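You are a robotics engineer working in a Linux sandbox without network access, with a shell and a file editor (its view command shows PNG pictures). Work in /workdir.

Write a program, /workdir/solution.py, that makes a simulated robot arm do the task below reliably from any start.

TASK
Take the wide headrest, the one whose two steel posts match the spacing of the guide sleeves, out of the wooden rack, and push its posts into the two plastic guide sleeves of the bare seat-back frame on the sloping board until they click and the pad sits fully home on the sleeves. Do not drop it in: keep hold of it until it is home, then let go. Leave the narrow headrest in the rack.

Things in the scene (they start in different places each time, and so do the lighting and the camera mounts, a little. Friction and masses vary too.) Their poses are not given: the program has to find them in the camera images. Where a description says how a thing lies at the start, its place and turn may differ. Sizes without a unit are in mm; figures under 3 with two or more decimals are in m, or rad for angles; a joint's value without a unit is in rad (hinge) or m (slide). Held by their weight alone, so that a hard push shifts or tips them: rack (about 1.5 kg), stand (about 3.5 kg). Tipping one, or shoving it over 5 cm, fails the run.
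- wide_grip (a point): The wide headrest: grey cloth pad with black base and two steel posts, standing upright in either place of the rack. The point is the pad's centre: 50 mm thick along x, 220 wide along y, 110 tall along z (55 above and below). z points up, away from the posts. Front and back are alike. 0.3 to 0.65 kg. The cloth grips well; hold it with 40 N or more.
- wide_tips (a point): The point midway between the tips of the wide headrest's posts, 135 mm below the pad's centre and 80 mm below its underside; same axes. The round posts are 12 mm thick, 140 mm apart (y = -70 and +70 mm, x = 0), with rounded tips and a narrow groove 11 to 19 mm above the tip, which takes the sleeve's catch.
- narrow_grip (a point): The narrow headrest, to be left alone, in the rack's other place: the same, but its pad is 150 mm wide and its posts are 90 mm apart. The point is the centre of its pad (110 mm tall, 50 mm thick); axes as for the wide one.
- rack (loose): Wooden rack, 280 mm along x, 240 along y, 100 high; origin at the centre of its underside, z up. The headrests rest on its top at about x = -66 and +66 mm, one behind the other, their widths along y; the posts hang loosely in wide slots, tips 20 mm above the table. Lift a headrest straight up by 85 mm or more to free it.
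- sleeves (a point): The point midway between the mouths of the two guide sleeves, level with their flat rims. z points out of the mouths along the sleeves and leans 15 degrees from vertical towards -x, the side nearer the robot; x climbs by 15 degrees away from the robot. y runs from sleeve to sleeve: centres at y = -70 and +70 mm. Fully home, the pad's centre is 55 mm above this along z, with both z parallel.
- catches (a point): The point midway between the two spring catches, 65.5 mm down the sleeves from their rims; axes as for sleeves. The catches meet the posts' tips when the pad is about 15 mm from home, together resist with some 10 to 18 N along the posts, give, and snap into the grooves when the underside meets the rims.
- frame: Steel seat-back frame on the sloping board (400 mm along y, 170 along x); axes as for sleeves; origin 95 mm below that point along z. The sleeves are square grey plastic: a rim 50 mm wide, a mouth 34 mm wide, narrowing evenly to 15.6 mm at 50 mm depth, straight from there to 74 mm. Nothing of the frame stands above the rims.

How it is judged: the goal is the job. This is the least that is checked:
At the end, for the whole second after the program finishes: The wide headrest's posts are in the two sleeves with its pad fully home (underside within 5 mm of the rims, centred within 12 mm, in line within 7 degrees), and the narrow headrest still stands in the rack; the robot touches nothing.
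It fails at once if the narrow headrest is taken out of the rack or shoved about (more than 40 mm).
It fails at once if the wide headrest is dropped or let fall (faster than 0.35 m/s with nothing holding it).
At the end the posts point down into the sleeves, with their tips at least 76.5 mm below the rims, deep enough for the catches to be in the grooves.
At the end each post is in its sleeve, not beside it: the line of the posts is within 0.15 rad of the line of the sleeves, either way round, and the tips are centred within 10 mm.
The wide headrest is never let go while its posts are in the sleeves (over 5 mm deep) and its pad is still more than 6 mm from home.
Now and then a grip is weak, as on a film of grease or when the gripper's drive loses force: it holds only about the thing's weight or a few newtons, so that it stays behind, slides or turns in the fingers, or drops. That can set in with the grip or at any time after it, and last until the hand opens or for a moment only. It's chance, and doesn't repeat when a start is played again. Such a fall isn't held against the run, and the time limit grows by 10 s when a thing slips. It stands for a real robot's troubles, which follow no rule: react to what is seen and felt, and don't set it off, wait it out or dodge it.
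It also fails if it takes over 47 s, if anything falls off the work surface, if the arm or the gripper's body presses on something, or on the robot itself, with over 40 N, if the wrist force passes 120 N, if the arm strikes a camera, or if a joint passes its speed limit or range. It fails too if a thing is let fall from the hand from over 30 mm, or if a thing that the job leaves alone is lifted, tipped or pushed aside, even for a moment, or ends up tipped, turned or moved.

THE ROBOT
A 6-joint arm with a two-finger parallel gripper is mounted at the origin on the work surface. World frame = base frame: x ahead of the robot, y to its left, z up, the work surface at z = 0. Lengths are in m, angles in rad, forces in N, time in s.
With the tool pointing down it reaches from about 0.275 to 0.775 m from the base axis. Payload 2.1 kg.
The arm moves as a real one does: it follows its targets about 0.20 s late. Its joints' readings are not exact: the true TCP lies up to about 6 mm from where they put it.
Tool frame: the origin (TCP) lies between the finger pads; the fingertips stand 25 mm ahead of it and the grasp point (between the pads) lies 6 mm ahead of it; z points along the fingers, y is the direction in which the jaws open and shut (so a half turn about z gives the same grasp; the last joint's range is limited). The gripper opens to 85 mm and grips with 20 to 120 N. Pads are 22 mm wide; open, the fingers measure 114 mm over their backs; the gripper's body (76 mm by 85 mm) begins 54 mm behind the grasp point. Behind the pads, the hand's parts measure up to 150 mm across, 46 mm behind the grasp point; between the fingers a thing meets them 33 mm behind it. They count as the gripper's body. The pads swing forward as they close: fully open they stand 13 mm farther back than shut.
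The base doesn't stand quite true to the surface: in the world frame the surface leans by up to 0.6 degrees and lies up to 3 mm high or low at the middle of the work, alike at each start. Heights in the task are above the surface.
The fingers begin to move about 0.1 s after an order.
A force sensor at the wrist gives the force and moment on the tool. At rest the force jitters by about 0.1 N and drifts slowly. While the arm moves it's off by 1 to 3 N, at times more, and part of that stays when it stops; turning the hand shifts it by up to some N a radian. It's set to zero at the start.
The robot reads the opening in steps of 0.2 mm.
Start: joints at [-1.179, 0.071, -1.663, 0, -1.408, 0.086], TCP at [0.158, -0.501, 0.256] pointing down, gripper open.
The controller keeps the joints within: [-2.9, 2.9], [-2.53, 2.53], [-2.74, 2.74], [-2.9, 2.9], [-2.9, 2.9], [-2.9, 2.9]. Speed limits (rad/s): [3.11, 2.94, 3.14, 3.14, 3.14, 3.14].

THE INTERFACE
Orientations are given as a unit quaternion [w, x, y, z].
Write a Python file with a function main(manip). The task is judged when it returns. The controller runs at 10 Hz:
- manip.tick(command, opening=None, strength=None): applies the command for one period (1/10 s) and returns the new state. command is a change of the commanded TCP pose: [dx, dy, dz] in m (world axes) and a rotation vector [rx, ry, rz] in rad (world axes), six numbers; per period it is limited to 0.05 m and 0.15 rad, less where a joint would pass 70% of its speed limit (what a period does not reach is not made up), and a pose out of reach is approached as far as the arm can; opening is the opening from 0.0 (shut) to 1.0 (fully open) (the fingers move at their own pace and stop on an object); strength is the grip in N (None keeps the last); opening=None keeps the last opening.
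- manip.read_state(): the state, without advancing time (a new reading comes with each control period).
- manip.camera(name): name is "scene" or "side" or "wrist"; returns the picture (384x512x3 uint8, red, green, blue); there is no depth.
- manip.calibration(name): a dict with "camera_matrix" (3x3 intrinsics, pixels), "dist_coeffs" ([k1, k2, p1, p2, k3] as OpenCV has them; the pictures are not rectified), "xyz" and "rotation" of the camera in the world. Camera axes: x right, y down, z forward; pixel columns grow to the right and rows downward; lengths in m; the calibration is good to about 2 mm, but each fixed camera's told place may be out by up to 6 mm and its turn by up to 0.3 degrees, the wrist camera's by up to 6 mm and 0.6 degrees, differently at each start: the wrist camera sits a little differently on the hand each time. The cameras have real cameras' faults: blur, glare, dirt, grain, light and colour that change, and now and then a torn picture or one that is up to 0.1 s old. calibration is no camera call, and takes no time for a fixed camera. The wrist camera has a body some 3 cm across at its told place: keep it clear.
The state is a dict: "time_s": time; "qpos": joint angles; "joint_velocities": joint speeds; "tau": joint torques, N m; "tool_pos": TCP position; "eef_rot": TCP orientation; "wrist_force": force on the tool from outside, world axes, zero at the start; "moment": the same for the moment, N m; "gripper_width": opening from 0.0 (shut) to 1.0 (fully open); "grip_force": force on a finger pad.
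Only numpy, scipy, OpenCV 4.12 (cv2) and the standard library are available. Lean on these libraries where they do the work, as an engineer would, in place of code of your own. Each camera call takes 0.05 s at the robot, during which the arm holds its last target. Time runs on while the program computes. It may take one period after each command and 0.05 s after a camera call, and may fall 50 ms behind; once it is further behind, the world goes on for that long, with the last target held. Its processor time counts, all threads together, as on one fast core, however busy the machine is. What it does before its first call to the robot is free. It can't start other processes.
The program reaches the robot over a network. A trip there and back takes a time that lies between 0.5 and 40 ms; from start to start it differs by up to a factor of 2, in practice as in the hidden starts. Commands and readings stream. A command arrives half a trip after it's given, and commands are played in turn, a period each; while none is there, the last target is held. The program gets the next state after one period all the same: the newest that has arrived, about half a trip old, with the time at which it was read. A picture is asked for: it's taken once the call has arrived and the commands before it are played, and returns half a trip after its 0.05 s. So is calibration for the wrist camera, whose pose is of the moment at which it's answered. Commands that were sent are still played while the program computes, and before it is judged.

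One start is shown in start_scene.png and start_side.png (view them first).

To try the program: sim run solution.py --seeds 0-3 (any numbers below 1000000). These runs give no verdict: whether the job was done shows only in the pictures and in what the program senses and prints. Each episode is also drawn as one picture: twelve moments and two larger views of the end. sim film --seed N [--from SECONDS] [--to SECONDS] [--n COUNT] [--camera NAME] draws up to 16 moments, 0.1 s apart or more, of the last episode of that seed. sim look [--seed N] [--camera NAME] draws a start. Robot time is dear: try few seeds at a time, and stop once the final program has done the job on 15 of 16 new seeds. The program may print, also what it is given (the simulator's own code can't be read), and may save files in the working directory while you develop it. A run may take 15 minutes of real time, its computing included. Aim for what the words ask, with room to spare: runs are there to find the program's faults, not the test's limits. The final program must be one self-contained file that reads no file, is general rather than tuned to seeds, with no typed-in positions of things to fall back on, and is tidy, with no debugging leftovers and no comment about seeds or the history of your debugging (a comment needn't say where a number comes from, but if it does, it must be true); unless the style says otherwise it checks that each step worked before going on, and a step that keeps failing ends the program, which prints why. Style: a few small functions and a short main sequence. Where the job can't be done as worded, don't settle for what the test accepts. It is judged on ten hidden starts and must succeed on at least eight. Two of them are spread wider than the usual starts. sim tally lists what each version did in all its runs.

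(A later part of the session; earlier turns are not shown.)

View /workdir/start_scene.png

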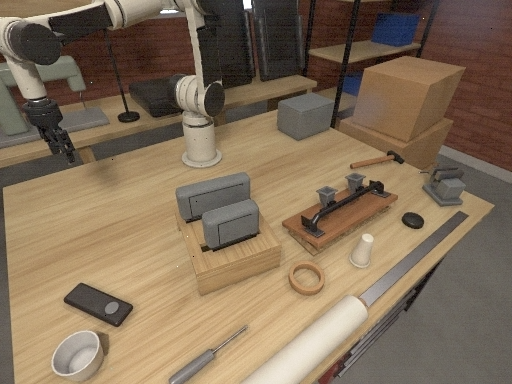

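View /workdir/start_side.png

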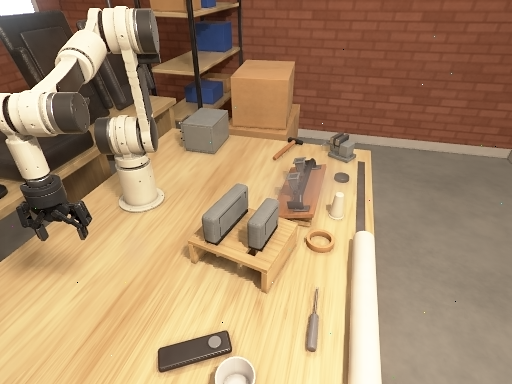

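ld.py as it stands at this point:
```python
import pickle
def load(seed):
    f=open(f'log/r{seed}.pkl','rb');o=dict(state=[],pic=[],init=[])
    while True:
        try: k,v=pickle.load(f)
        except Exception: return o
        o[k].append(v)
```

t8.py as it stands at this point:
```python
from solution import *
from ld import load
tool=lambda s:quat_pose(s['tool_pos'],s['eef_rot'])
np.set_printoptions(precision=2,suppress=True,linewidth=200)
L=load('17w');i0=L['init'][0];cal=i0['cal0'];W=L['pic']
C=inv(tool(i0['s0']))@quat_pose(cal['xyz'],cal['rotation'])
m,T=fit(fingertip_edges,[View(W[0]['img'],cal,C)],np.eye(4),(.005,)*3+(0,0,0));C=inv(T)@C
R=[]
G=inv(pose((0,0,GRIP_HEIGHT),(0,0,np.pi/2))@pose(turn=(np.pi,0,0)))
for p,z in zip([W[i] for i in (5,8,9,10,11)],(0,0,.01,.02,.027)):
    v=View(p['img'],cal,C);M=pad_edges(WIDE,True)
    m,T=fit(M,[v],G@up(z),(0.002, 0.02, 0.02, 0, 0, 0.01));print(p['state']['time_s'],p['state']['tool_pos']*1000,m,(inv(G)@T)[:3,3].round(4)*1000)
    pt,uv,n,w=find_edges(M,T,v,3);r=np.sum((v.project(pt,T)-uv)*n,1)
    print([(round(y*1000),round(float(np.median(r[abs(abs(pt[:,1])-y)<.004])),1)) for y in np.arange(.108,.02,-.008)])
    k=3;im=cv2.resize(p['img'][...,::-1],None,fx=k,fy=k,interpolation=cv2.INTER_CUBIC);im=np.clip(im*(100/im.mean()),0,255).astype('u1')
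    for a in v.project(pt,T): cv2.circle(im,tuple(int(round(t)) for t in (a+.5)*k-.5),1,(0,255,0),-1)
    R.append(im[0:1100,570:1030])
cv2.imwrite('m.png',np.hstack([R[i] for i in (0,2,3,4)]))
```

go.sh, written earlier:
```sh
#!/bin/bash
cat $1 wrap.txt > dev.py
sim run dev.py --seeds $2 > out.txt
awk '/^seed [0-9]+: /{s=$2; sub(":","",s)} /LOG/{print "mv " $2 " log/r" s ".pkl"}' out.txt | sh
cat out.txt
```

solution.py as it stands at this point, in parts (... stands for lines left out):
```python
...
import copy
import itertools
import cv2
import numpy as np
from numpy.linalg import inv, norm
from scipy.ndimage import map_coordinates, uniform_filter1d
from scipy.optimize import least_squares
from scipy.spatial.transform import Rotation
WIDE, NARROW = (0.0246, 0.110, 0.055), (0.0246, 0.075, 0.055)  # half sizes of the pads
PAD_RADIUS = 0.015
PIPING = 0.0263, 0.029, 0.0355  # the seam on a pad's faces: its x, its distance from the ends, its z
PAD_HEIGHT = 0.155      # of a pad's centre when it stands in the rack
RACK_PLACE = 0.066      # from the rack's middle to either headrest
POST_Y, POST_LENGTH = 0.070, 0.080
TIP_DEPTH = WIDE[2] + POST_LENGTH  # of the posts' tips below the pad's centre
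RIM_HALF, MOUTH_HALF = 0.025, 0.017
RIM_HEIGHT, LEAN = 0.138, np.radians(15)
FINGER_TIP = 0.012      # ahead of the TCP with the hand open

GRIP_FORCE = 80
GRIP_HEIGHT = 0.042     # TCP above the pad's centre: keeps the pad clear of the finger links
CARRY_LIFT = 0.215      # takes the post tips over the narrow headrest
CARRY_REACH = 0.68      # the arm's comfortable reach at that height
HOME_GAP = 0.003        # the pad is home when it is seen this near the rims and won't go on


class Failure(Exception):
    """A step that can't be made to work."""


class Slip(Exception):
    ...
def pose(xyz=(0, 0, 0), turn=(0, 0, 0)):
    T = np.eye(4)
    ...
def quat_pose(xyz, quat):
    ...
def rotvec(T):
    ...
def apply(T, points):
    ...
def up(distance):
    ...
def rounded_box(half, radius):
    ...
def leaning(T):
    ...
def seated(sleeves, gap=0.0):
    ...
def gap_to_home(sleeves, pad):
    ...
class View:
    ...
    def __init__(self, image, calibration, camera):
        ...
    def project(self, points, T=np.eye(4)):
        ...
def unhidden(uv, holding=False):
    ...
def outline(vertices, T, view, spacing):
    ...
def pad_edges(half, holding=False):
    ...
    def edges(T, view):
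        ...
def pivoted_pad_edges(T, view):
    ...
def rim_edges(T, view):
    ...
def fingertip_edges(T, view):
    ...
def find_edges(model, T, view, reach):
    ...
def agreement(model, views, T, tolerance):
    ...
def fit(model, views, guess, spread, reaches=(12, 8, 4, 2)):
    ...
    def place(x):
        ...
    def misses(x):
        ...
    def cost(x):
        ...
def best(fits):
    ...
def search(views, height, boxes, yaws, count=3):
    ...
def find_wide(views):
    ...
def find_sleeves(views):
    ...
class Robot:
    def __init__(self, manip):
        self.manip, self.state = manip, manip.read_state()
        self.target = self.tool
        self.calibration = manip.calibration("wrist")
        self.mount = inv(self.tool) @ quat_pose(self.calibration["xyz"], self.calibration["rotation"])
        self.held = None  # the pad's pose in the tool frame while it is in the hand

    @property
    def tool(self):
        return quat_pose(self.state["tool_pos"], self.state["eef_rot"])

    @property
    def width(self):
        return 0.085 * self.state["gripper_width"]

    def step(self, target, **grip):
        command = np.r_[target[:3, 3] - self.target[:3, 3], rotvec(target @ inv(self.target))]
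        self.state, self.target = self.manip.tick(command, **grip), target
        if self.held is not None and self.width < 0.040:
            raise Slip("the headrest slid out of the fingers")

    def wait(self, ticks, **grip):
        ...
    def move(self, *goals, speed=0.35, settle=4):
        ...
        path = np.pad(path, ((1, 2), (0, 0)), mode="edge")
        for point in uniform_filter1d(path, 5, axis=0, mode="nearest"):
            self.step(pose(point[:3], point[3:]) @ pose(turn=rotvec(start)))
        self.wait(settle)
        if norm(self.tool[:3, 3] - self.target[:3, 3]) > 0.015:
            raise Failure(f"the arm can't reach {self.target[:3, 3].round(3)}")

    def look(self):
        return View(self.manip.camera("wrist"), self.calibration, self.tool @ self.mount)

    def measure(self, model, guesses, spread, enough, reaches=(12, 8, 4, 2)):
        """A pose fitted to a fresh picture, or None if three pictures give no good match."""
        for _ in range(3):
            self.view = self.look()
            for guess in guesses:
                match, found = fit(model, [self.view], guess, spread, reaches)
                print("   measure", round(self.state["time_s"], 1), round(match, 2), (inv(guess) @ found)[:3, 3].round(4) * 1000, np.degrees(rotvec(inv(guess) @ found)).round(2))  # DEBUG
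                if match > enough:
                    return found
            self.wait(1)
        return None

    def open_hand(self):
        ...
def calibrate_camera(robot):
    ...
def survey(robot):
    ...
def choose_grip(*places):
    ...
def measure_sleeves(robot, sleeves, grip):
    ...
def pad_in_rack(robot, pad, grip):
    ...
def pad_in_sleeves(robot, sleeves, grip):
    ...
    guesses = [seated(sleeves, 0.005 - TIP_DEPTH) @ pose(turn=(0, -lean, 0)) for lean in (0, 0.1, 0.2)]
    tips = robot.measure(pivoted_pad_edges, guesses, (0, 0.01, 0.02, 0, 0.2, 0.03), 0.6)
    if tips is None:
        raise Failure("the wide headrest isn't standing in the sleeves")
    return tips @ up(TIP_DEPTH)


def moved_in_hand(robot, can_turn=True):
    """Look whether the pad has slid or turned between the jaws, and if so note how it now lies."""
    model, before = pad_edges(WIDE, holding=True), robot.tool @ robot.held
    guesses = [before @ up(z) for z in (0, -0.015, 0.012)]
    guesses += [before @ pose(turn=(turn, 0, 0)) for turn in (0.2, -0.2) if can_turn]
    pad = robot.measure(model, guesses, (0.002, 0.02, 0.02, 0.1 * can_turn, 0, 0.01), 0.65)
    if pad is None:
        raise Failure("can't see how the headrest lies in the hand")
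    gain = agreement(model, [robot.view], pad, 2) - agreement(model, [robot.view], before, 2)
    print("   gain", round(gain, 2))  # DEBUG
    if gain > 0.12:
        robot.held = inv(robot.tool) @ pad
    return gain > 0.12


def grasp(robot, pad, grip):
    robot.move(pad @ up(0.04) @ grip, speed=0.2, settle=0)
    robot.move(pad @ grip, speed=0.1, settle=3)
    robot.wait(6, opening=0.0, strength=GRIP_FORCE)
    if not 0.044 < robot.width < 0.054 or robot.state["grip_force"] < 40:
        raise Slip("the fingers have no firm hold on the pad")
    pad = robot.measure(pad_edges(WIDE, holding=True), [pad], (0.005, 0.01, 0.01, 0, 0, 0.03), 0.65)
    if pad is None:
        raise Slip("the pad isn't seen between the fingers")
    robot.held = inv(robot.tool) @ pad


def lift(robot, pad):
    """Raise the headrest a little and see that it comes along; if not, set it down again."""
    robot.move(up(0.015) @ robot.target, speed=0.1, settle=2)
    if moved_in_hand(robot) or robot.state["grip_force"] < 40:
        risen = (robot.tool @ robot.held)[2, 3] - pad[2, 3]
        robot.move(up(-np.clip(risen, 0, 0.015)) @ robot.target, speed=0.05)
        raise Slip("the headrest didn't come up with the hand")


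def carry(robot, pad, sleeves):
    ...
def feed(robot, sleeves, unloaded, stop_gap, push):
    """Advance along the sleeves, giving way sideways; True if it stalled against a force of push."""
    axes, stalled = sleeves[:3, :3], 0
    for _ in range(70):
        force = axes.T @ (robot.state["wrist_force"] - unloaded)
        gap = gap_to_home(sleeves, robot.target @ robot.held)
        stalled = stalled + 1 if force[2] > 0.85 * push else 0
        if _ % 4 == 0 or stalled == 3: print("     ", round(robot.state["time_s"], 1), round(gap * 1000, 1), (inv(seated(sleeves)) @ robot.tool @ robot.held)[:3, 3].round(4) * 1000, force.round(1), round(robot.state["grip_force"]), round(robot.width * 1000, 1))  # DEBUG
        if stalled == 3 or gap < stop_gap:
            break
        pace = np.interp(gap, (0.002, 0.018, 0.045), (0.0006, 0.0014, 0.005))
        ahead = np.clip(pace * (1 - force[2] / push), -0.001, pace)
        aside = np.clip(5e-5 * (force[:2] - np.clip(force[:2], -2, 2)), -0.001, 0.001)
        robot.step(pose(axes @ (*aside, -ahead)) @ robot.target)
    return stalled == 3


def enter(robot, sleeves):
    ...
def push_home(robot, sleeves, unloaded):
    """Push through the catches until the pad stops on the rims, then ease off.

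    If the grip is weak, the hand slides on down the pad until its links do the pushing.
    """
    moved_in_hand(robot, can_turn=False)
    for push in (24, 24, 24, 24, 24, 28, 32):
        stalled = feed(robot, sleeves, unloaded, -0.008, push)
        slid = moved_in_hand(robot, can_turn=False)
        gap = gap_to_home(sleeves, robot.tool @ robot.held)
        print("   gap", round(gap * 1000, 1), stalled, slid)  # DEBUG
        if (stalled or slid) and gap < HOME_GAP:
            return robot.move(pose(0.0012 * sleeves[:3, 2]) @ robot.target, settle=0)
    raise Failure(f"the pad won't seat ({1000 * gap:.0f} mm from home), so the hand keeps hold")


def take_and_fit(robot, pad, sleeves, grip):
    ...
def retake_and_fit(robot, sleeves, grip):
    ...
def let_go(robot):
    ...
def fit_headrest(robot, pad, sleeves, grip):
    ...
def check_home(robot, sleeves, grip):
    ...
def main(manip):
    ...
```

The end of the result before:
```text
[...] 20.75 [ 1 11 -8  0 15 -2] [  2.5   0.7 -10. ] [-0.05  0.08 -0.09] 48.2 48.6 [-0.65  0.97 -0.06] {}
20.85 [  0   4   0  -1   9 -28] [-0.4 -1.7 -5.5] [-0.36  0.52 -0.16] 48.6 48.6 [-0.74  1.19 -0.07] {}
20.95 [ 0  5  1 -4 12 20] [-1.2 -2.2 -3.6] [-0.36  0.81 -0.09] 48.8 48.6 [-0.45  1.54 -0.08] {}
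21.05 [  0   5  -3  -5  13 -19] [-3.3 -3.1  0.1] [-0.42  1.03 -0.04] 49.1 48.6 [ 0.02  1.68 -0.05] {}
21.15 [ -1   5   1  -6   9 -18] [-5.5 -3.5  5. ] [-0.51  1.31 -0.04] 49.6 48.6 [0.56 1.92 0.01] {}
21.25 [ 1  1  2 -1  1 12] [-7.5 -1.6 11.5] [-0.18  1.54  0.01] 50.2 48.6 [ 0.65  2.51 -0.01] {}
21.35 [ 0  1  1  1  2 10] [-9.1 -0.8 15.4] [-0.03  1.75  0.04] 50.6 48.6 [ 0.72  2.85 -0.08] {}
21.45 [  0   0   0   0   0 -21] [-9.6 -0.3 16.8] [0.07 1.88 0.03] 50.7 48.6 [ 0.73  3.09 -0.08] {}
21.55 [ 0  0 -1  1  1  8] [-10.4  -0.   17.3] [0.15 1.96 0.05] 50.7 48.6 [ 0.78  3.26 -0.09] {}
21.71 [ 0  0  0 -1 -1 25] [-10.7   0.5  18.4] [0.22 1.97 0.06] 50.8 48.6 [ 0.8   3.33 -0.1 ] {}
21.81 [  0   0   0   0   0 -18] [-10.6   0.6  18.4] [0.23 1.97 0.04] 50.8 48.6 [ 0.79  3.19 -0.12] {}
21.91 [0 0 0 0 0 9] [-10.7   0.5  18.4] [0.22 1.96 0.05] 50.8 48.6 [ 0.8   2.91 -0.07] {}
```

```bash
cd /workdir; python3 - <<'E'
s=open('solution.py').read()
s=s.replace('''GRIP_FORCE = 80
GRIP_HEIGHT = 0.042     # TCP above the pad's centre: keeps the pad clear of the finger links
''','''GRIP_FORCE = 40         # a harder or deeper grip makes the wrist chatter against the sleeves
GRIP_HEIGHT = 0.048     # TCP above the pad's centre
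''')
s=s.replace('''robot.state["grip_force"] < 40''','''not robot.squeezing''')
s=s.replace('''    def step(self''','''    @property
    def squeezing(self):
        return self.state["grip_force"] > 0.7 * GRIP_FORCE

    def step(self''')
s=s.replace("            return robot.move(pose(0.0012 * sleeves[:3, 2]) @ robot.target, settle=0)\n","            return\n").replace("stops on the rims, then ease off.","stops on the rims.")
s=s.replace("stalled == 3","stalled == 2")
open('solution.py','w').write(s)
E
cat > summ.py <<'E'
import re,sys,numpy as np
from ld import load
for blk in re.split(r'(?m)^(?=seed \d+: )',open('out.txt').read()):
    if not blk.startswith('seed'): continue
    L=blk.split('\n');seed=re.match(r'seed (\d+)',blk).group(1)
    print(L[0]);print('  ',L[1].split('limit): ')[-1])
    rows=[[float(x) for x in re.findall(r'-?\d+\.?\d*(?:e[-+]\d+)?',l)] for l in L if re.match(r' {9,}\d',l)]
    S=load(seed)['state']
    if rows:
        t0,t1=rows[0][0],rows[-1][0];W=[s for s in S if t0+1.2<s['time_s']<t1+.2]
        if W: print('   chatter %.3f'%max(abs(s['joint_velocities'][5]) for s in W),'lat max %.1f'%max(np.hypot(r[5],r[6]) for r in rows),'end',rows[-1][2:8],'q6 %.2f'%max(abs(s['qpos'][5]) for s in S))
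    print('   match',[l.split()[2] for l in L if 'measure' in l],'gain',[l.split()[1] for l in L if ' gain' in l])
    for l in L[2:]:
        if re.search(r'survey|gap|Slip|Stopped|home|Error|File',l): print('  ',l.strip())
E
./go.sh solution.py 100-103 >/dev/null; python3 summ.py
```

```text
seed 100: ran (23.8 s, 0.33 s of it while the program computed)
   {'wrist_N': 28.61, 'joint_speed': 0.38}
   chatter 0.003 lat max 9.4 end [0.5, 0.2, 4.0, -3.0, -1.5, 28.7] q6 2.15
   match ['0.98', '1.0', '0.99', '1.0', '0.99', '0.9', '0.93', '0.93', '0.92', '0.93', '0.93', '0.93', '0.93', '0.93'] gain ['-0.0', '-0.0', '0.0', '0.0', '0.0', '0.01', '0.01', '0.01', '0.01', '0.01']
   survey 0.9 0.99 [ 0.391 -0.232  0.155] 0.14 [0.527 0.335 0.142] -0.22
   gap 4.1 True False
   gap 4.0 True False
   gap 4.0 True False
   gap 4.0 True False
   gap 4.0 True False
   gap 4.1 True False
   gap 4.0 True False
   Stopped: the pad won't seat (4 mm from home), so the hand keeps hold
seed 101: ran (25.27 s, 0.42 s of it while the program computed)
   {'wrist_N': 19.54, 'joint_speed': 0.35}
   chatter 0.015 lat max 4.2 end [0.5, -1.1, 2.3, -4.2, -0.1, 23.6] q6 1.91
   match ['0.91', '1.0', '1.0', '1.0', '1.0', '0.91', '0.89', '0.91', '0.93'] gain ['0.0', '0.0', '0.01', '-0.0']
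   survey 0.89 0.98 [0.616 0.345 0.155] 0.24 [ 0.468 -0.222  0.14 ] 0.06
   gap 2.3 True False
   The wide headrest is home.
seed 102: ran (23.32 s, 0.42 s of it while the program computed)
   {'wrist_N': 30.92, 'joint_speed': 0.34}
   chatter 0.021 lat max 10.7 end [0.4, 0.5, 4.0, -2.6, -1.8, 29.0] q6 1.75
   match ['1.0', '0.94', '1.0', '0.98', '0.98', '0.89', '0.89', '0.9', '0.9', '0.9', '0.9', '0.9', '0.91', '0.89'] gain ['0.0', '-0.0', '0.0', '-0.0', '-0.0', '-0.0', '0.0', '0.01', '0.0', '-0.0']
   survey 0.92 0.99 [ 0.558 -0.167  0.155] -0.03 [0.418 0.21  0.141] -0.09
   gap 4.0 True False
   gap 4.0 True False
   gap 4.0 True False
   gap 4.0 True False
   gap 4.0 True False
   gap 4.0 True False
   gap 4.0 True False
   Stopped: the pad won't seat (4 mm from home), so the hand keeps hold
seed 103: ran (24.42 s, 0.37 s of it while the program computed)
   {'wrist_N': 23.77, 'joint_speed': 0.34}
   chatter 0.016 lat max 4.3 end [0.6, -1.1, 1.3, -4.3, 0.5, 23.2] q6 2.04
   match ['0.97', '1.0', '1.0', '1.0', '1.0', '0.92', '0.89', '0.9', '0.94'] gain ['0.0', '-0.0', '0.01', '0.02']
   survey 0.95 0.99 [0.398 0.288 0.155] 0.25 [ 0.446 -0.151  0.139] 0.19
   gap 1.3 True False
   The wide headrest is home.
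```

```bash
cd /workdir; cat > t8.py <<'E'
from solution import *
from ld import load
import sys
tool=lambda s:quat_pose(s['tool_pos'],s['eef_rot'])
np.set_printoptions(precision=2,suppress=True,linewidth=200)
R=[]
for r in sys.argv[1:]:
  L=load(r);i0=L['init'][0];cal=i0['cal0'];W=L['pic']
  C=inv(tool(i0['s0']))@quat_pose(cal['xyz'],cal['rotation'])
  m,T=fit(fingertip_edges,[View(W[0]['img'],cal,C)],np.eye(4),(.005,)*3+(0,0,0));C=inv(T)@C;print(r,cal['camera_matrix'][0],cal['dist_coeffs'],T[:3,3]*1000)
  G=inv(pose((0,0,GRIP_HEIGHT),(0,0,np.pi/2))@pose(turn=(np.pi,0,0)))
  p=W[5]
  v=View(p['img'],cal,C);M=pad_edges(WIDE,True)
  m,T=fit(M,[v],G,(0.002, 0.02, 0.02, 0, 0, 0.01));print(m,(inv(G)@T)[:3,3].round(4)*1000)
  pt,uv,n,w=find_edges(M,T,v,3);r=np.sum((v.project(pt,T)-uv)*n,1)
  print([(round(y*1000),round(float(np.median(r[abs(abs(pt[:,1])-y)<.004])),1)) for y in np.arange(.108,.03,-.008)])
  k=4;im=cv2.resize(p['img'][...,::-1],None,fx=k,fy=k,interpolation=cv2.INTER_CUBIC);im=np.clip(im*(100/im.mean()),0,255).astype('u1')
  for a in v.project(pt,T): cv2.circle(im,tuple(int(round(t)) for t in (a+.5)*k-.5),1,(0,255,0),-1)
  R.append(im[100:1200,800:1300])
cv2.imwrite('m.png',np.hstack(R))
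E
python3 t8.py 100 102 101 103
```

View /workdir/m.png

```text
100 [214.81   0.   255.5 ] [0. 0. 0. 0. 0.] [-5.36  0.24 -2.59]
0.9951756596565247 [ 0.3 -1.   3.8]
[(108, 0.0), (100, 0.3), (92, 0.0), (84, 0.0), (76, -0.3), (68, 0.0), (60, 0.0), (52, -0.2), (44, -0.1), (36, -0.1)]
102 [214.81   0.   255.5 ] [0. 0. 0. 0. 0.] [0.3  0.07 3.54]
0.9810531139373779 [-0.  -0.8  2.2]
[(108, -0.1), (100, 0.5), (92, 0.0), (84, -0.1), (76, 0.0), (68, 0.0), (60, -0.1), (52, -0.1), (44, -0.1), (36, -0.2)]
101 [214.81   0.   255.5 ] [0. 0. 0. 0. 0.] [-3.77  1.37 -3.83]
1.0 [ 0.2 -0.   0.8]
[(108, 0.0), (100, 0.5), (92, -0.3), (84, -0.3), (76, -0.0), (68, 0.0), (60, 0.0), (52, 0.2), (44, 0.0), (36, -0.1)]
103 [214.81   0.   255.5 ] [0. 0. 0. 0. 0.] [-4.18  3.44 -1.6 ]
1.0 [0.2 0.  0.9]
[(108, 0.0), (100, 0.3), (92, 0.0), (84, 0.0), (76, -0.2), (68, -0.1), (60, 0.0), (52, 0.0), (44, 0.0), (36, 0.1)]
```

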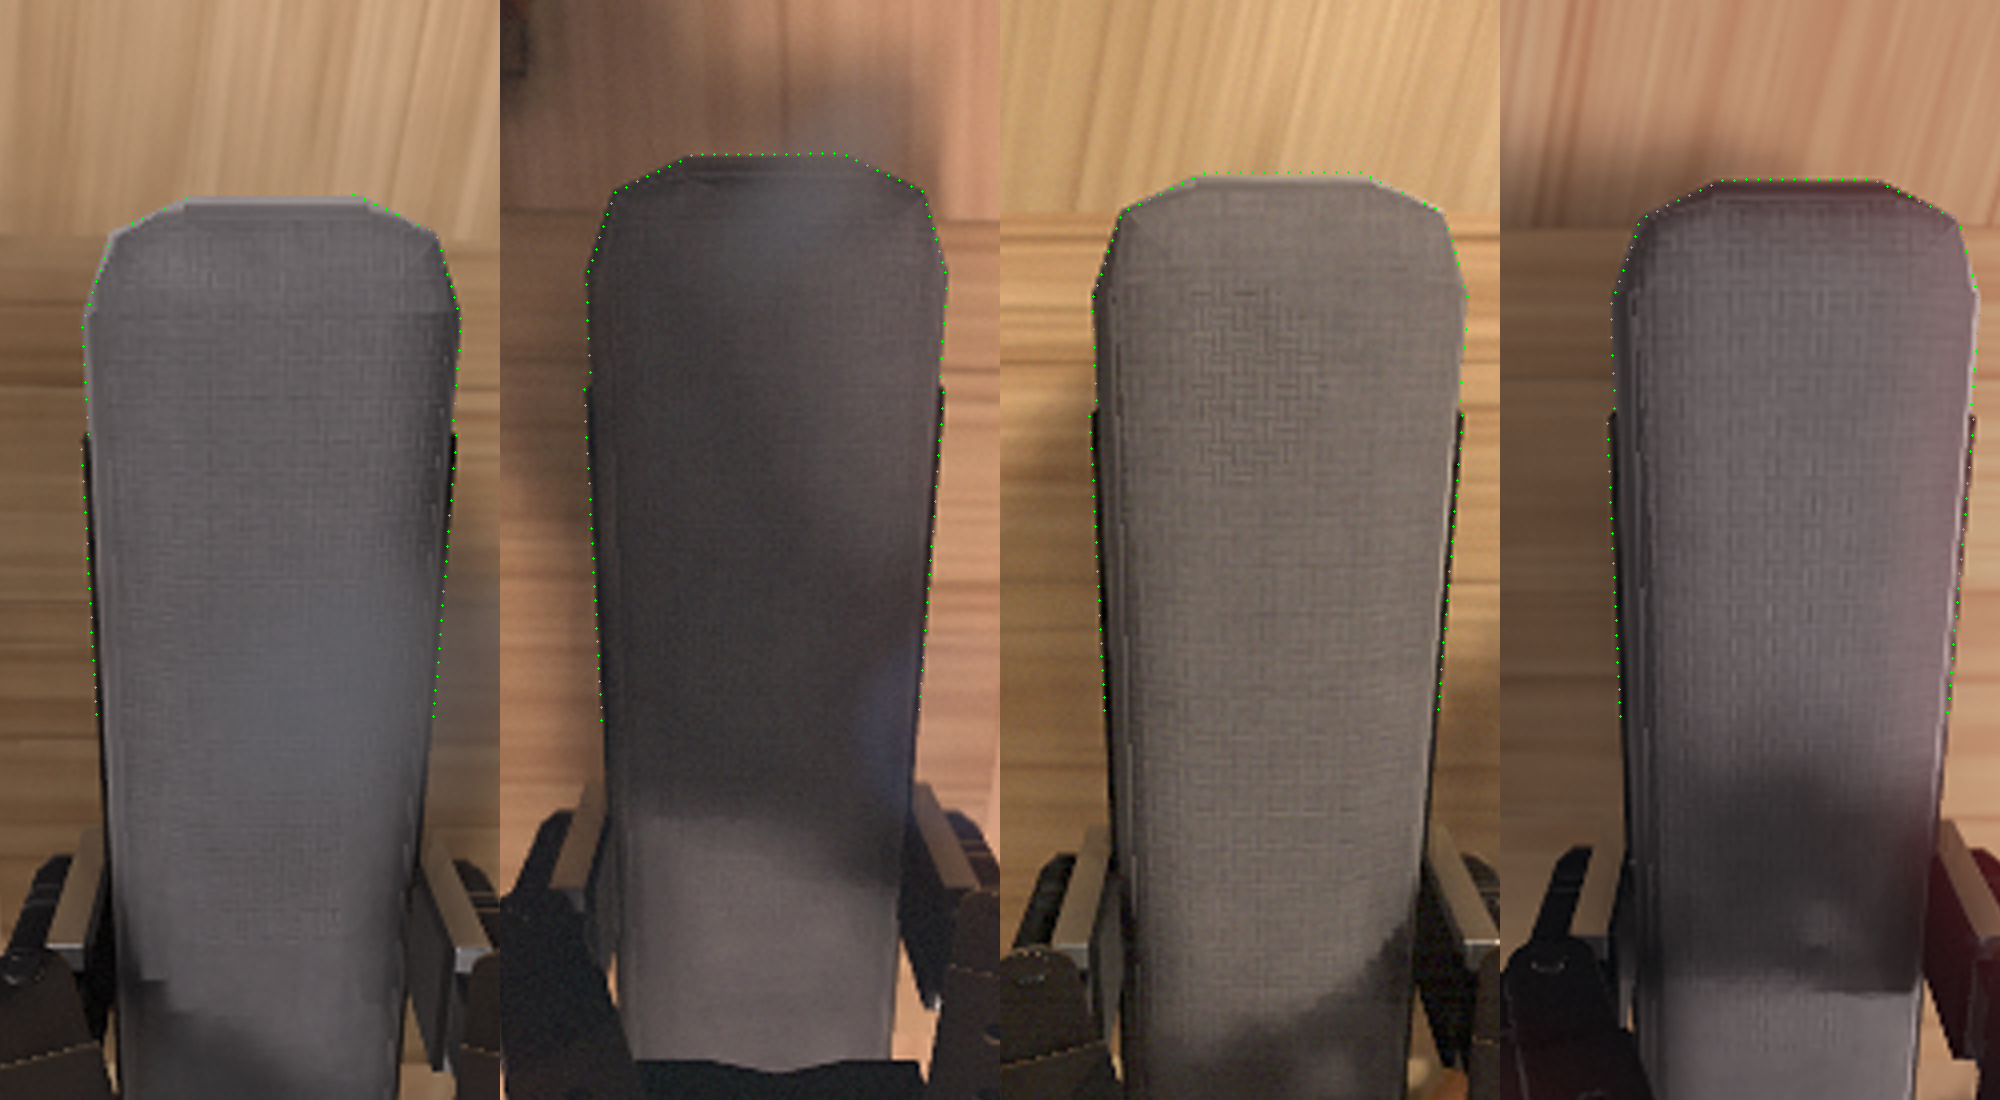

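```bash
cd /workdir; python3 - <<'E'
s=open('solution.py').read()
a=s.index("def moved_in_hand");b=s.index("def lift")
s=s[:a]+'''def see_in_hand(robot, can_turn=True):
    """The pad's pose in the tool frame, as it looks from close by."""
    before = robot.tool @ robot.seen
    guesses = [before @ up(z) for z in (0, -0.015, 0.012)]
    guesses += [before @ pose(turn=(turn, 0, 0)) for turn in (0.2, -0.2) if can_turn]
    pad = robot.measure(pad_edges(WIDE, holding=True), guesses,
                        (0.002, 0.02, 0.02, 0.1 * can_turn, 0, 0.01), 0.65)
    if pad is None:
        raise Failure("can't see how the headrest lies in the hand")
    return inv(robot.tool) @ pad


def moved_in_hand(robot, can_turn=True):
    """Look whether the pad has slid or turned between the jaws, and if so note how it now lies."""
    seen = see_in_hand(robot, can_turn)
    new, old = (agreement(pad_edges(WIDE, holding=True), [robot.view], robot.tool @ T, 2)
                for T in (seen, robot.seen))
    print("   gain", round(new - old, 2))  # DEBUG
    if new - old < 0.12:
        return False
    robot.held, robot.seen = seen @ inv(robot.seen) @ robot.held, seen
    return True


def grasp(robot, pad, grip):
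    robot.move(pad @ up(0.04) @ grip, speed=0.2, settle=0)
    robot.move(pad @ grip, speed=0.1, settle=3)
    robot.wait(6, opening=0.0, strength=GRIP_FORCE)
    if not 0.044 < robot.width < 0.054 or not robot.squeezing:
        raise Slip("the fingers have no firm hold on the pad")
    robot.held = robot.seen = inv(robot.tool) @ pad
    robot.seen = see_in_hand(robot)


'''+s[b:]
s=s.replace("HOME_GAP = 0.003 ","HOME_GAP = 0.004 ")
s=s.replace('''while it is in the hand
''','''while it is in the hand
        self.seen = None  # the same, as last fitted from close by; only its changes are used
        self.view = None  # the last picture
''')
s=s.replace('''    def look(self):
        return View(self.manip.camera("wrist"), self.calibration, self.tool @ self.mount)''','''    def look(self):
        self.view = View(self.manip.camera("wrist"), self.calibration, self.tool @ self.mount)
        return self.view''').replace("            self.view = self.look()\n","            view = self.look()\n").replace("fit(model, [self.view]","fit(model, [view]")
open('solution.py','w').write(s)
E
./go.sh solution.py 104-109 >/dev/null; python3 summ.py
```

```text
seed 104: ran (24.21 s, 0.38 s of it while the program computed)
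   {'wrist_N': 28.36, 'joint_speed': 0.33}
   chatter 0.004 lat max 9.5 end [0.5, 0.7, 0.6, -9.5, -0.5, 27.3] q6 1.58
   match ['0.88', '1.0', '0.97', '1.0', '1.0', '0.9', '0.96', '0.95', '0.98'] gain ['0.0', '0.0', '0.0', '0.0']
   survey 0.98 0.99 [ 0.469 -0.128  0.155] -0.16 [0.49  0.223 0.141] -0.18
   gap 0.6 True False
   The wide headrest is home.
seed 105: ran (25.27 s, 0.42 s of it while the program computed)
   {'wrist_N': 25.61, 'joint_speed': 0.37}
   chatter 0.020 lat max 5.9 end [0.7, 0.3, 1.4, -5.8, -0.8, 25.5] q6 2.30
   match ['0.99', '0.98', '1.0', '1.0', '1.0', '0.95', '0.87', '0.83', '0.95'] gain ['0.0', '-0.0', '0.05', '0.04']
   survey 0.92 0.89 [ 0.62  -0.282  0.155] 0.08 [0.446 0.211 0.143] 0.02
   gap 1.4 True False
   The wide headrest is home.
seed 106: ran (24.92 s, 0.4 s of it while the program computed)
   {'wrist_N': 24.28, 'joint_speed': 0.55}
   chatter 0.020 lat max 5.2 end [0.6, -0.9, 1.3, -5.2, 0.1, 23.6] q6 1.98
   match ['0.98', '0.99', '1.0', '1.0', '1.0', '0.96', '0.94', '0.97', '0.94'] gain ['0.0', '0.0', '-0.0', '0.0']
   survey 0.95 0.97 [0.662 0.254 0.155] -0.29 [ 0.53  -0.217  0.136] -0.01
   gap 1.3 True False
   The wide headrest is home.
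seed 107: ran (24.67 s, 0.42 s of it while the program computed)
   {'wrist_N': 28.51, 'joint_speed': 0.34}
   chatter 0.012 lat max 7.8 end [1.0, 0.5, 1.0, -7.7, 1.2, 27.5] q6 2.16
   match ['0.99', '1.0', '1.0', '1.0', '1.0', '0.92', '0.89', '0.9', '0.94'] gain ['0.0', '0.03', '0.02', '-0.0']
   survey 0.97 0.96 [ 0.382 -0.222  0.155] -0.09 [0.462 0.227 0.145] 0.13
   gap 1.0 True False
   The wide headrest is home.
seed 108: ran (24.31 s, 0.38 s of it while the program computed)
   {'wrist_N': 22.61, 'joint_speed': 0.4}
   chatter 0.018 lat max 3.8 end [0.9, 0.4, 1.8, -3.8, 0.0, 24.7] q6 2.40
   match ['0.99', '0.95', '0.99', '1.0', '1.0', '0.91', '0.93', '0.92', '0.95'] gain ['0.0', '-0.0', '-0.0', '0.0']
   survey 0.97 0.96 [ 0.553 -0.174  0.155] 0.26 [0.436 0.191 0.143] -0.07
   gap 1.8 True False
   The wide headrest is home.
seed 109: ran (25.06 s, 0.42 s of it while the program computed)
   {'wrist_N': 23.51, 'joint_speed': 0.6}
   chatter 0.019 lat max 5.9 end [0.7, -0.9, 1.8, -5.8, -1.1, 26.9] q6 1.92
   match ['0.98', '0.97', '1.0', '1.0', '1.0', '0.93', '0.88', '0.98', '0.99'] gain ['0.0', '0.0', '0.0', '0.01']
   survey 0.95 1.0 [0.369 0.366 0.155] 0.12 [ 0.398 -0.181  0.142] -0.08
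   gap 1.8 True False
   The wide headrest is home.
```

```bash
cd /workdir; python3 - <<'E'
from ld import load
import numpy as np
np.set_printoptions(precision=2,suppress=True,linewidth=200)
for r in (104,105,106,107,108,109):
    S=load(r)['state'];v=np.array([s['joint_velocities'] for s in S]);i,j=np.unravel_index(abs(v).argmax(),v.shape);print(r,S[i]['time_s'],j,v[i],S[i]['tool_pos'])
    if r in (106,109):
      for s in S:
        if 11<s['time_s']<16.8: print('  %.2f'%s['time_s'],s['tool_pos'].round(3)*100,s['joint_velocities'],s['wrist_force'].round(1),round(s['grip_force']))
E
ls -t pics | head -6
```

```bash
cd /workdir; cp $(ls -t pics/film_*_109.png | head -1) m.png
```

View /workdir/m.png

```text
104 3.05 0 [ 1.04 -0.05 -0.06 -0.25 -0.01  0.95] [ 0.42 -0.02  0.49]
105 3.05 0 [ 1.14 -0.01 -0.03 -0.28 -0.01  1.04] [ 0.42 -0.    0.49]
106 5.6083 5 [-0.73  0.12 -0.15  0.18  0.3  -1.72] [ 0.46 -0.02  0.39]
  11.03 [66.4 25.4 20.2] [-0.    0.   -0.    0.    0.01 -0.  ] [-0.3 -0.9  0.4] 0
  11.13 [66.4 25.4 20.2] [ 0. -0. -0. -0.  0.  0.] [-0.3 -0.8  0.6] 0
  11.23 [66.4 25.4 20.2] [-0.  0. -0. -0.  0.  0.] [ 0.  -0.7  0.4] 0
  11.33 [66.4 25.4 20.2] [ 0.  0. -0.  0. -0.  0.] [-0.1 -0.9  0.3] 0
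  11.43 [66.4 25.4 20.2] [-0. -0.  0.  0. -0.  0.] [ 0.5 -0.4 13.3] 39
  11.53 [66.4 25.4 20.2] [ 0. -0. -0.  0. -0.  0.] [-0.1 -0.6 10.7] 39
  11.63 [66.4 25.4 20.2] [ 0.  0. -0. -0.  0.  0.] [-0.1 -0.5 10.7] 39
  11.80 [66.4 25.4 20.2] [ 0.  0.  0. -0. -0.  0.] [-0.  -0.5 10.6] 39
  11.90 [66.4 25.4 20.2] [ 0.    0.    0.01  0.   -0.01 -0.  ] [0.1 0.3 4. ] 41
  12.00 [66.3 25.4 20.2] [-0.    0.    0.02 -0.   -0.05 -0.01] [-0.6 -0.4 -3.5] 42
  12.10 [66.3 25.4 20.4] [-0.   -0.01  0.05  0.   -0.05 -0.  ] [-0.3 -0.8 -3.3] 42
  12.20 [66.3 25.4 20.8] [-0.   -0.02  0.05 -0.   -0.05  0.  ] [-0.4  0.  -3.1] 42
  12.30 [66.4 25.4 21.1] [-0.   -0.02  0.04 -0.   -0.05  0.  ] [-0.1 -0.3 -4.1] 42
  12.40 [66.4 25.4 21.4] [ 0.   -0.01  0.03  0.   -0.03  0.  ] [-0.1  0.2 -3.3] 42
  12.50 [66.4 25.4 21.6] [ 0.   -0.    0.01  0.   -0.02  0.  ] [-0.1 -0.2 -3.5] 42
  12.66 [66.4 25.4 21.6] [ 0.    0.    0.01  0.   -0.02  0.  ] [-0.1 -0.6 -3.6] 42
  12.76 [66.3 25.4 21.8] [ 0.   -0.01  0.06 -0.   -0.08  0.  ] [ 0.2 -0.1 -3.5] 42
  12.86 [66.3 25.4 22.4] [ 0.   -0.03  0.14 -0.   -0.16  0.  ] [-0.5  0.2 -3.1] 42
  12.96 [66.4 25.4 23.6] [ 0.   -0.03  0.23  0.   -0.26 -0.  ] [-0.6  0.1 -3.6] 42
  13.06 [66.4 25.4 25.2] [ 0.   -0.03  0.33  0.   -0.35 -0.  ] [ 2.  -1.  -3.5] 42
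  13.16 [66.3 25.4 27.3] [ 0.   -0.04  0.4  -0.   -0.43  0.  ] [-0.  -0.1 -2. ] 42
  13.26 [66.2 25.4 29.7] [ 0.   -0.05  0.42  0.   -0.46 -0.  ] [ 1.2 -0.4 -1.9] 42
  13.36 [65.9 25.2 32.2] [ 0.   -0.06  0.4   0.   -0.46  0.  ] [-0.6  1.4 -4.6] 42
  13.46 [65.5 25.  34.6] [-0.   -0.1   0.34 -0.   -0.42 -0.  ] [-0.8 -0.3 -3.1] 42
  13.56 [64.9 24.7 36.8] [-0.03 -0.21  0.11  0.   -0.3  -0.07] [ 1.4  0.3 -3. ] 42
  13.66 [64.2 23.9 38.6] [-0.08 -0.35 -0.14 -0.03 -0.15 -0.14] [-1.6  1.2 -4.5] 42
  13.76 [63.4 22.6 40.1] [-0.14 -0.47 -0.39 -0.04 -0.   -0.23] [ 1.4 -0.1 -1.3] 42
  13.86 [62.5 20.9 41.1] [-0.21 -0.58 -0.62 -0.05  0.14 -0.33] [ 1.7 -0.5 -4.1] 42
  13.96 [61.7 18.6 41.6] [-0.28 -0.65 -0.78 -0.05  0.24 -0.41] [ 0.6  1.1 -2.6] 42
  14.06 [60.7 16.1 41.8] [-0.33 -0.66 -0.79 -0.05  0.27 -0.47] [ 0.5 -1.  -2.5] 42
  14.16 [59.8 13.4 42. ] [-0.36 -0.62 -0.74 -0.04  0.27 -0.5 ] [ 0.9 -1.9 -2. ] 42
  14.26 [58.9 10.7 42. ] [-0.39 -0.58 -0.68 -0.02  0.25 -0.53] [-0.4 -3.1 -4.5] 42
  14.36 [57.9  8.  42. ] [-0.41 -0.54 -0.61 -0.    0.23 -0.56] [ 0.9  0.6 -2. ] 42
  14.46 [57.   5.3 42. ] [-0.44 -0.5  -0.55 -0.    0.21 -0.59] [ 0.4 -0.6 -3.2] 42
  14.56 [56.1  2.5 42. ] [-0.47 -0.45 -0.48  0.04  0.19 -0.62] [-0.4 -2.2 -4.2] 42
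  14.66 [55.1 -0.2 42. ] [-0.51 -0.41 -0.42  0.05  0.18 -0.65] [-1.5 -0.5 -2.2] 42
  14.76 [54.2 -2.9 42. ] [-0.54 -0.36 -0.37  0.08  0.16 -0.68] [ 0.4  1.2 -3.1] 42
  14.86 [53.3 -5.6 42. ] [-0.57 -0.31 -0.31  0.1   0.15 -0.71] [-2.  -1.6  0.1] 42
  14.96 [52.3 -8.3 42. ] [-0.6  -0.26 -0.25  0.13  0.14 -0.74] [ 0.1  0.8 -2. ] 42
  15.06 [ 51.4 -11.   41.9] [-0.62 -0.21 -0.2   0.15  0.13 -0.76] [ 1.1 -1.3 -4.5] 42
  15.16 [ 50.5 -13.7  41.9] [-0.63 -0.15 -0.15  0.17  0.13 -0.76] [-1.7 -0.2 -3.8] 42
  15.26 [ 49.6 -16.2  41.7] [-0.57 -0.11 -0.18  0.16  0.18 -0.68] [ 0.8 -0.6 -2.7] 42
  15.36 [ 48.9 -18.4  41. ] [-0.46 -0.07 -0.26  0.14  0.25 -0.57] [ 1.  -0.3 -1.8] 42
  15.46 [ 48.3 -20.   39.8] [-0.34 -0.05 -0.34  0.11  0.32 -0.43] [-0.4 -2.1 -4.5] 42
  15.56 [ 47.9 -21.   38.2] [-0.2  -0.03 -0.36  0.07  0.35 -0.27] [ 1.2  0.6 -4. ] 42
  15.66 [ 47.7 -21.6  36.5] [-0.08 -0.02 -0.35  0.04  0.33 -0.14] [ 0.5 -1.8 -4.2] 42
  15.76 [ 47.6 -21.7  34.9] [-0.02 -0.   -0.27  0.02  0.27 -0.07] [-0.8  0.1 -2.8] 42
  15.86 [ 47.6 -21.8  33.8] [-0.   -0.   -0.17  0.01  0.17 -0.03] [-0.8 -0.7 -3.6] 42
  15.96 [ 47.6 -21.8  33.2] [-0.    0.   -0.07  0.    0.08 -0.01] [-0.2 -0.2 -3.8] 42
  16.06 [ 47.7 -21.8  33. ] [-0.    0.01 -0.02  0.    0.03 -0.01] [ 0.2 -0.4 -3.4] 42
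  16.16 [ 47.7 -21.8  32.9] [-0.    0.   -0.01  0.    0.01 -0.  ] [ 0.4 -0.6 -3.4] 42
  16.32 [ 47.7 -21.8  32.8] [-0.    0.   -0.01 -0.    0.02 -0.  ] [ 0.  -0.8 -3.4] 42
  16.43 [ 47.7 -21.8  32.6] [-0.    0.02 -0.04  0.    0.06 -0.  ] [-0.  -0.7 -3. ] 42
  16.52 [ 47.8 -21.9  32.2] [ 0.01  0.04 -0.05 -0.    0.08 -0.  ] [-0.3 -0.2 -3.2] 42
  16.62 [ 47.9 -21.8  31.7] [ 0.01  0.04 -0.05  0.    0.09 -0.  ] [-0.7 -0.1 -3.4] 42
  16.73 [ 48.  -21.8  31.3] [ 0.01  0.04 -0.05 -0.    0.1  -0.  ] [-0.6 -0.3 -3.3] 42
107 5.9333 5 [ 0.02 -0.02 -0.28  0.    0.28  1.07] [0.42 0.22 0.36]
108 7.6583 5 [-0.97  0.38  0.37  0.27 -0.12 -1.24] [0.44 0.09 0.31]
109 5.9333 5 [-0.88 -0.04 -0.28  0.21  0.25 -1.89] [ 0.38 -0.07  0.36]
  11.06 [36.8 36.8 20.5] [-0.    0.01 -0.01  0.    0.03 -0.  ] [0.  0.  0.3] 0
  11.16 [36.8 36.8 20.4] [ 0.    0.   -0.01  0.    0.01 -0.  ] [ 0.2 -0.5  0.3] 0
  11.26 [36.8 36.8 20.4] [-0.  0. -0. -0.  0.  0.] [ 0.3 -0.3  0.4] 0
  11.36 [36.8 36.8 20.4] [ 0.  0. -0.  0.  0. -0.] [ 0.4 -0.3  0.2] 0
  11.46 [36.8 36.8 20.4] [-0.  0. -0. -0. -0. -0.] [ 0.5 -0.4  0.5] 0
  11.56 [36.8 36.8 20.4] [ 0.    0.01  0.01 -0.01 -0.   -0.  ] [-1.7  0.2 15.5] 39
  11.66 [36.8 36.8 20.4] [ 0.  0. -0.  0.  0. -0.] [-1.8 -2.2 12.8] 39
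  11.76 [36.8 36.8 20.4] [ 0.  0. -0.  0.  0. -0.] [-1.7 -2.  13. ] 39
  11.93 [36.8 36.8 20.4] [ 0. -0.  0.  0. -0.  0.] [-1.7 -2.1 12.9] 39
  12.03 [36.8 36.8 20.4] [-0.    0.    0.    0.   -0.01  0.  ] [-0.2 -0.8  6.1] 40
  12.12 [36.8 36.8 20.4] [ 0.   -0.    0.01 -0.   -0.07  0.  ] [-0.3 -1.  -5.7] 42
  12.22 [36.8 36.7 20.6] [ 0.   -0.02  0.04  0.   -0.05 -0.  ] [ 0.3  0.2 -5.7] 42
  12.32 [36.8 36.8 21. ] [ 0.   -0.03  0.04 -0.   -0.06 -0.  ] [-0.2  0.1 -4.7] 42
  12.43 [36.8 36.8 21.4] [ 0.   -0.03  0.04 -0.   -0.06  0.  ] [-0.3  0.2 -5.1] 42
  12.53 [36.8 36.8 21.6] [-0.   -0.02  0.03 -0.   -0.04 -0.  ] [-0.1 -0.  -5. ] 42
  12.62 [36.8 36.8 21.8] [-0.   -0.01  0.01  0.   -0.02  0.  ] [-0.1  0.1 -5.1] 42
  12.79 [36.8 36.8 21.8] [-0.   -0.    0.01  0.   -0.02  0.  ] [-0.  -0.2 -5.6] 42
  12.89 [36.8 36.8 22. ] [ 0.   -0.02  0.05 -0.   -0.08 -0.  ] [-0.2 -0.5 -6.3] 42
  12.99 [36.8 36.8 22.6] [-0.   -0.05  0.11 -0.   -0.16 -0.  ] [-0.  -1.  -6.4] 42
  13.09 [36.8 36.8 23.7] [-0.   -0.08  0.19 -0.   -0.26  0.  ] [-0.2  0.1 -5.4] 42
  13.19 [36.8 36.8 25.3] [ 0.   -0.09  0.27  0.   -0.36  0.  ] [ 0.5 -1.1 -6.6] 42
  13.29 [36.8 36.8 27.3] [-0.   -0.08  0.37 -0.   -0.44  0.  ] [ 1.1  0.2 -3.9] 42
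  13.39 [36.8 36.8 29.7] [-0.   -0.06  0.43 -0.   -0.47 -0.  ] [ 0.8 -0.2 -6.6] 42
  13.49 [36.9 36.9 32.2] [ 0.   -0.03  0.46  0.   -0.48 -0.  ] [-1.7 -0.7 -5.7] 42
  13.59 [36.9 36.9 34.7] [-0.   -0.    0.47 -0.   -0.47 -0.01] [ 0.5  2.4 -5.3] 42
  13.69 [36.8 36.7 36.9] [-0.03 -0.05  0.35  0.   -0.39 -0.03] [ 0.4  0.5 -5.9] 42
  13.79 [36.8 36.1 38.7] [-0.09 -0.16  0.16 -0.03 -0.3  -0.06] [-0.7 -0.  -5.6] 42
  13.89 [36.8 34.9 40.1] [-0.15 -0.3  -0.05 -0.05 -0.19 -0.11] [ 0.3 -0.5 -4.6] 42
  13.99 [36.7 33.2 41.2] [-0.22 -0.43 -0.27 -0.07 -0.09 -0.16] [ 0.   1.8 -4.5] 42
  14.09 [36.6 31.  41.7] [-0.3  -0.55 -0.46 -0.08 -0.01 -0.21] [ 0.2  1.4 -4.3] 42
  14.19 [36.5 28.3 42. ] [-0.36 -0.6  -0.52 -0.08  0.01 -0.26] [ 0.3 -0.8 -6.7] 42
  14.29 [36.4 25.5 42.1] [-0.4  -0.6  -0.51 -0.08  0.03 -0.31] [-1.9 -0.2 -5.9] 42
  14.39 [36.3 22.7 42.1] [-0.45 -0.57 -0.48 -0.07  0.03 -0.35] [-1.  -1.7 -3.7] 42
  14.49 [36.2 19.9 42.1] [-0.5  -0.54 -0.44 -0.05  0.03 -0.4 ] [ 2.4 -0.5 -6.1] 42
  14.59 [36.  17.  42.1] [-0.55 -0.51 -0.39 -0.04  0.03 -0.45] [-0.9  1.5 -6.3] 42
  14.69 [35.9 14.2 42.1] [-0.61 -0.47 -0.35 -0.02  0.03 -0.5 ] [-0.2  1.3 -6.1] 42
  14.79 [35.8 11.3 42.1] [-0.67 -0.42 -0.3  -0.    0.04 -0.56] [-1.5  0.9 -5. ] 42
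  14.89 [35.7  8.5 42.1] [-0.73 -0.37 -0.25  0.01  0.05 -0.61] [-0.7 -1.3 -4. ] 42
  14.99 [35.6  5.6 42.1] [-0.79 -0.3  -0.2   0.06  0.06 -0.67] [ 1.4  0.6 -4.2] 42
  15.09 [35.5  2.8 42.1] [-0.85 -0.24 -0.15  0.09  0.08 -0.71] [ 2.3 -0.1 -3.4] 42
  15.19 [35.4 -0.  42.1] [-0.9  -0.17 -0.1   0.12  0.1  -0.75] [-2.  -2.  -5.4] 42
  15.29 [35.2 -2.9 42.1] [-0.93 -0.09 -0.05  0.15  0.12 -0.78] [ 0.9  0.9 -4.7] 42
  15.39 [35.1 -5.7 42.1] [-0.95 -0.01 -0.    0.18  0.14 -0.8 ] [ 0.5  0.1 -5.3] 42
  15.49 [35.  -8.5 42.1] [-0.94  0.06  0.02  0.19  0.15 -0.78] [ 0.6 -1.9 -6.1] 42
  15.59 [ 34.8 -11.2  41.9] [-0.83  0.1   0.    0.18  0.19 -0.68] [ 1.6 -0.2 -2.7] 42
  15.69 [ 34.7 -13.5  41.5] [-0.66  0.09 -0.07  0.16  0.24 -0.55] [ 1.3  0.4 -4.4] 42
  15.79 [ 34.6 -15.2  40.6] [-0.47  0.05 -0.2   0.12  0.28 -0.41] [ 0.8 -1.2 -5.6] 42
  15.89 [ 34.6 -16.4  39.2] [-0.28 -0.   -0.31  0.08  0.32 -0.26] [-0.1 -1.9 -2.9] 42
  15.99 [ 34.5 -17.   37.5] [-0.12 -0.04 -0.37  0.04  0.32 -0.13] [-1.4 -1.2 -6.1] 42
  16.09 [ 34.5 -17.2  35.9] [-0.04 -0.05 -0.33  0.02  0.28 -0.07] [-0.6 -1.4 -6.3] 42
  16.19 [ 34.5 -17.3  34.6] [-0.01 -0.03 -0.25  0.01  0.22 -0.03] [-1.5 -0.1 -6.3] 42
  16.29 [ 34.6 -17.3  33.7] [-0.   -0.01 -0.15  0.01  0.14 -0.02] [ 0.1  0.1 -5.8] 42
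  16.39 [ 34.6 -17.3  33.2] [-0.   -0.   -0.06  0.    0.06 -0.01] [-0.6 -0.  -6.2] 42
  16.49 [ 34.6 -17.3  33. ] [-0.   -0.   -0.02  0.    0.03 -0.  ] [-0.  -0.2 -5.6] 42
  16.59 [ 34.6 -17.3  32.9] [-0.   -0.   -0.01  0.    0.01 -0.  ] [ 0.   0.1 -5.1] 42
  16.76 [ 34.6 -17.3  32.8] [-0.   -0.   -0.01  0.    0.02 -0.  ] [ 0. -0. -5.] 42
film_32_109.png
film_32_108.png
film_32_107.png
film_32_106.png
film_32_105.png
film_32_104.png
```

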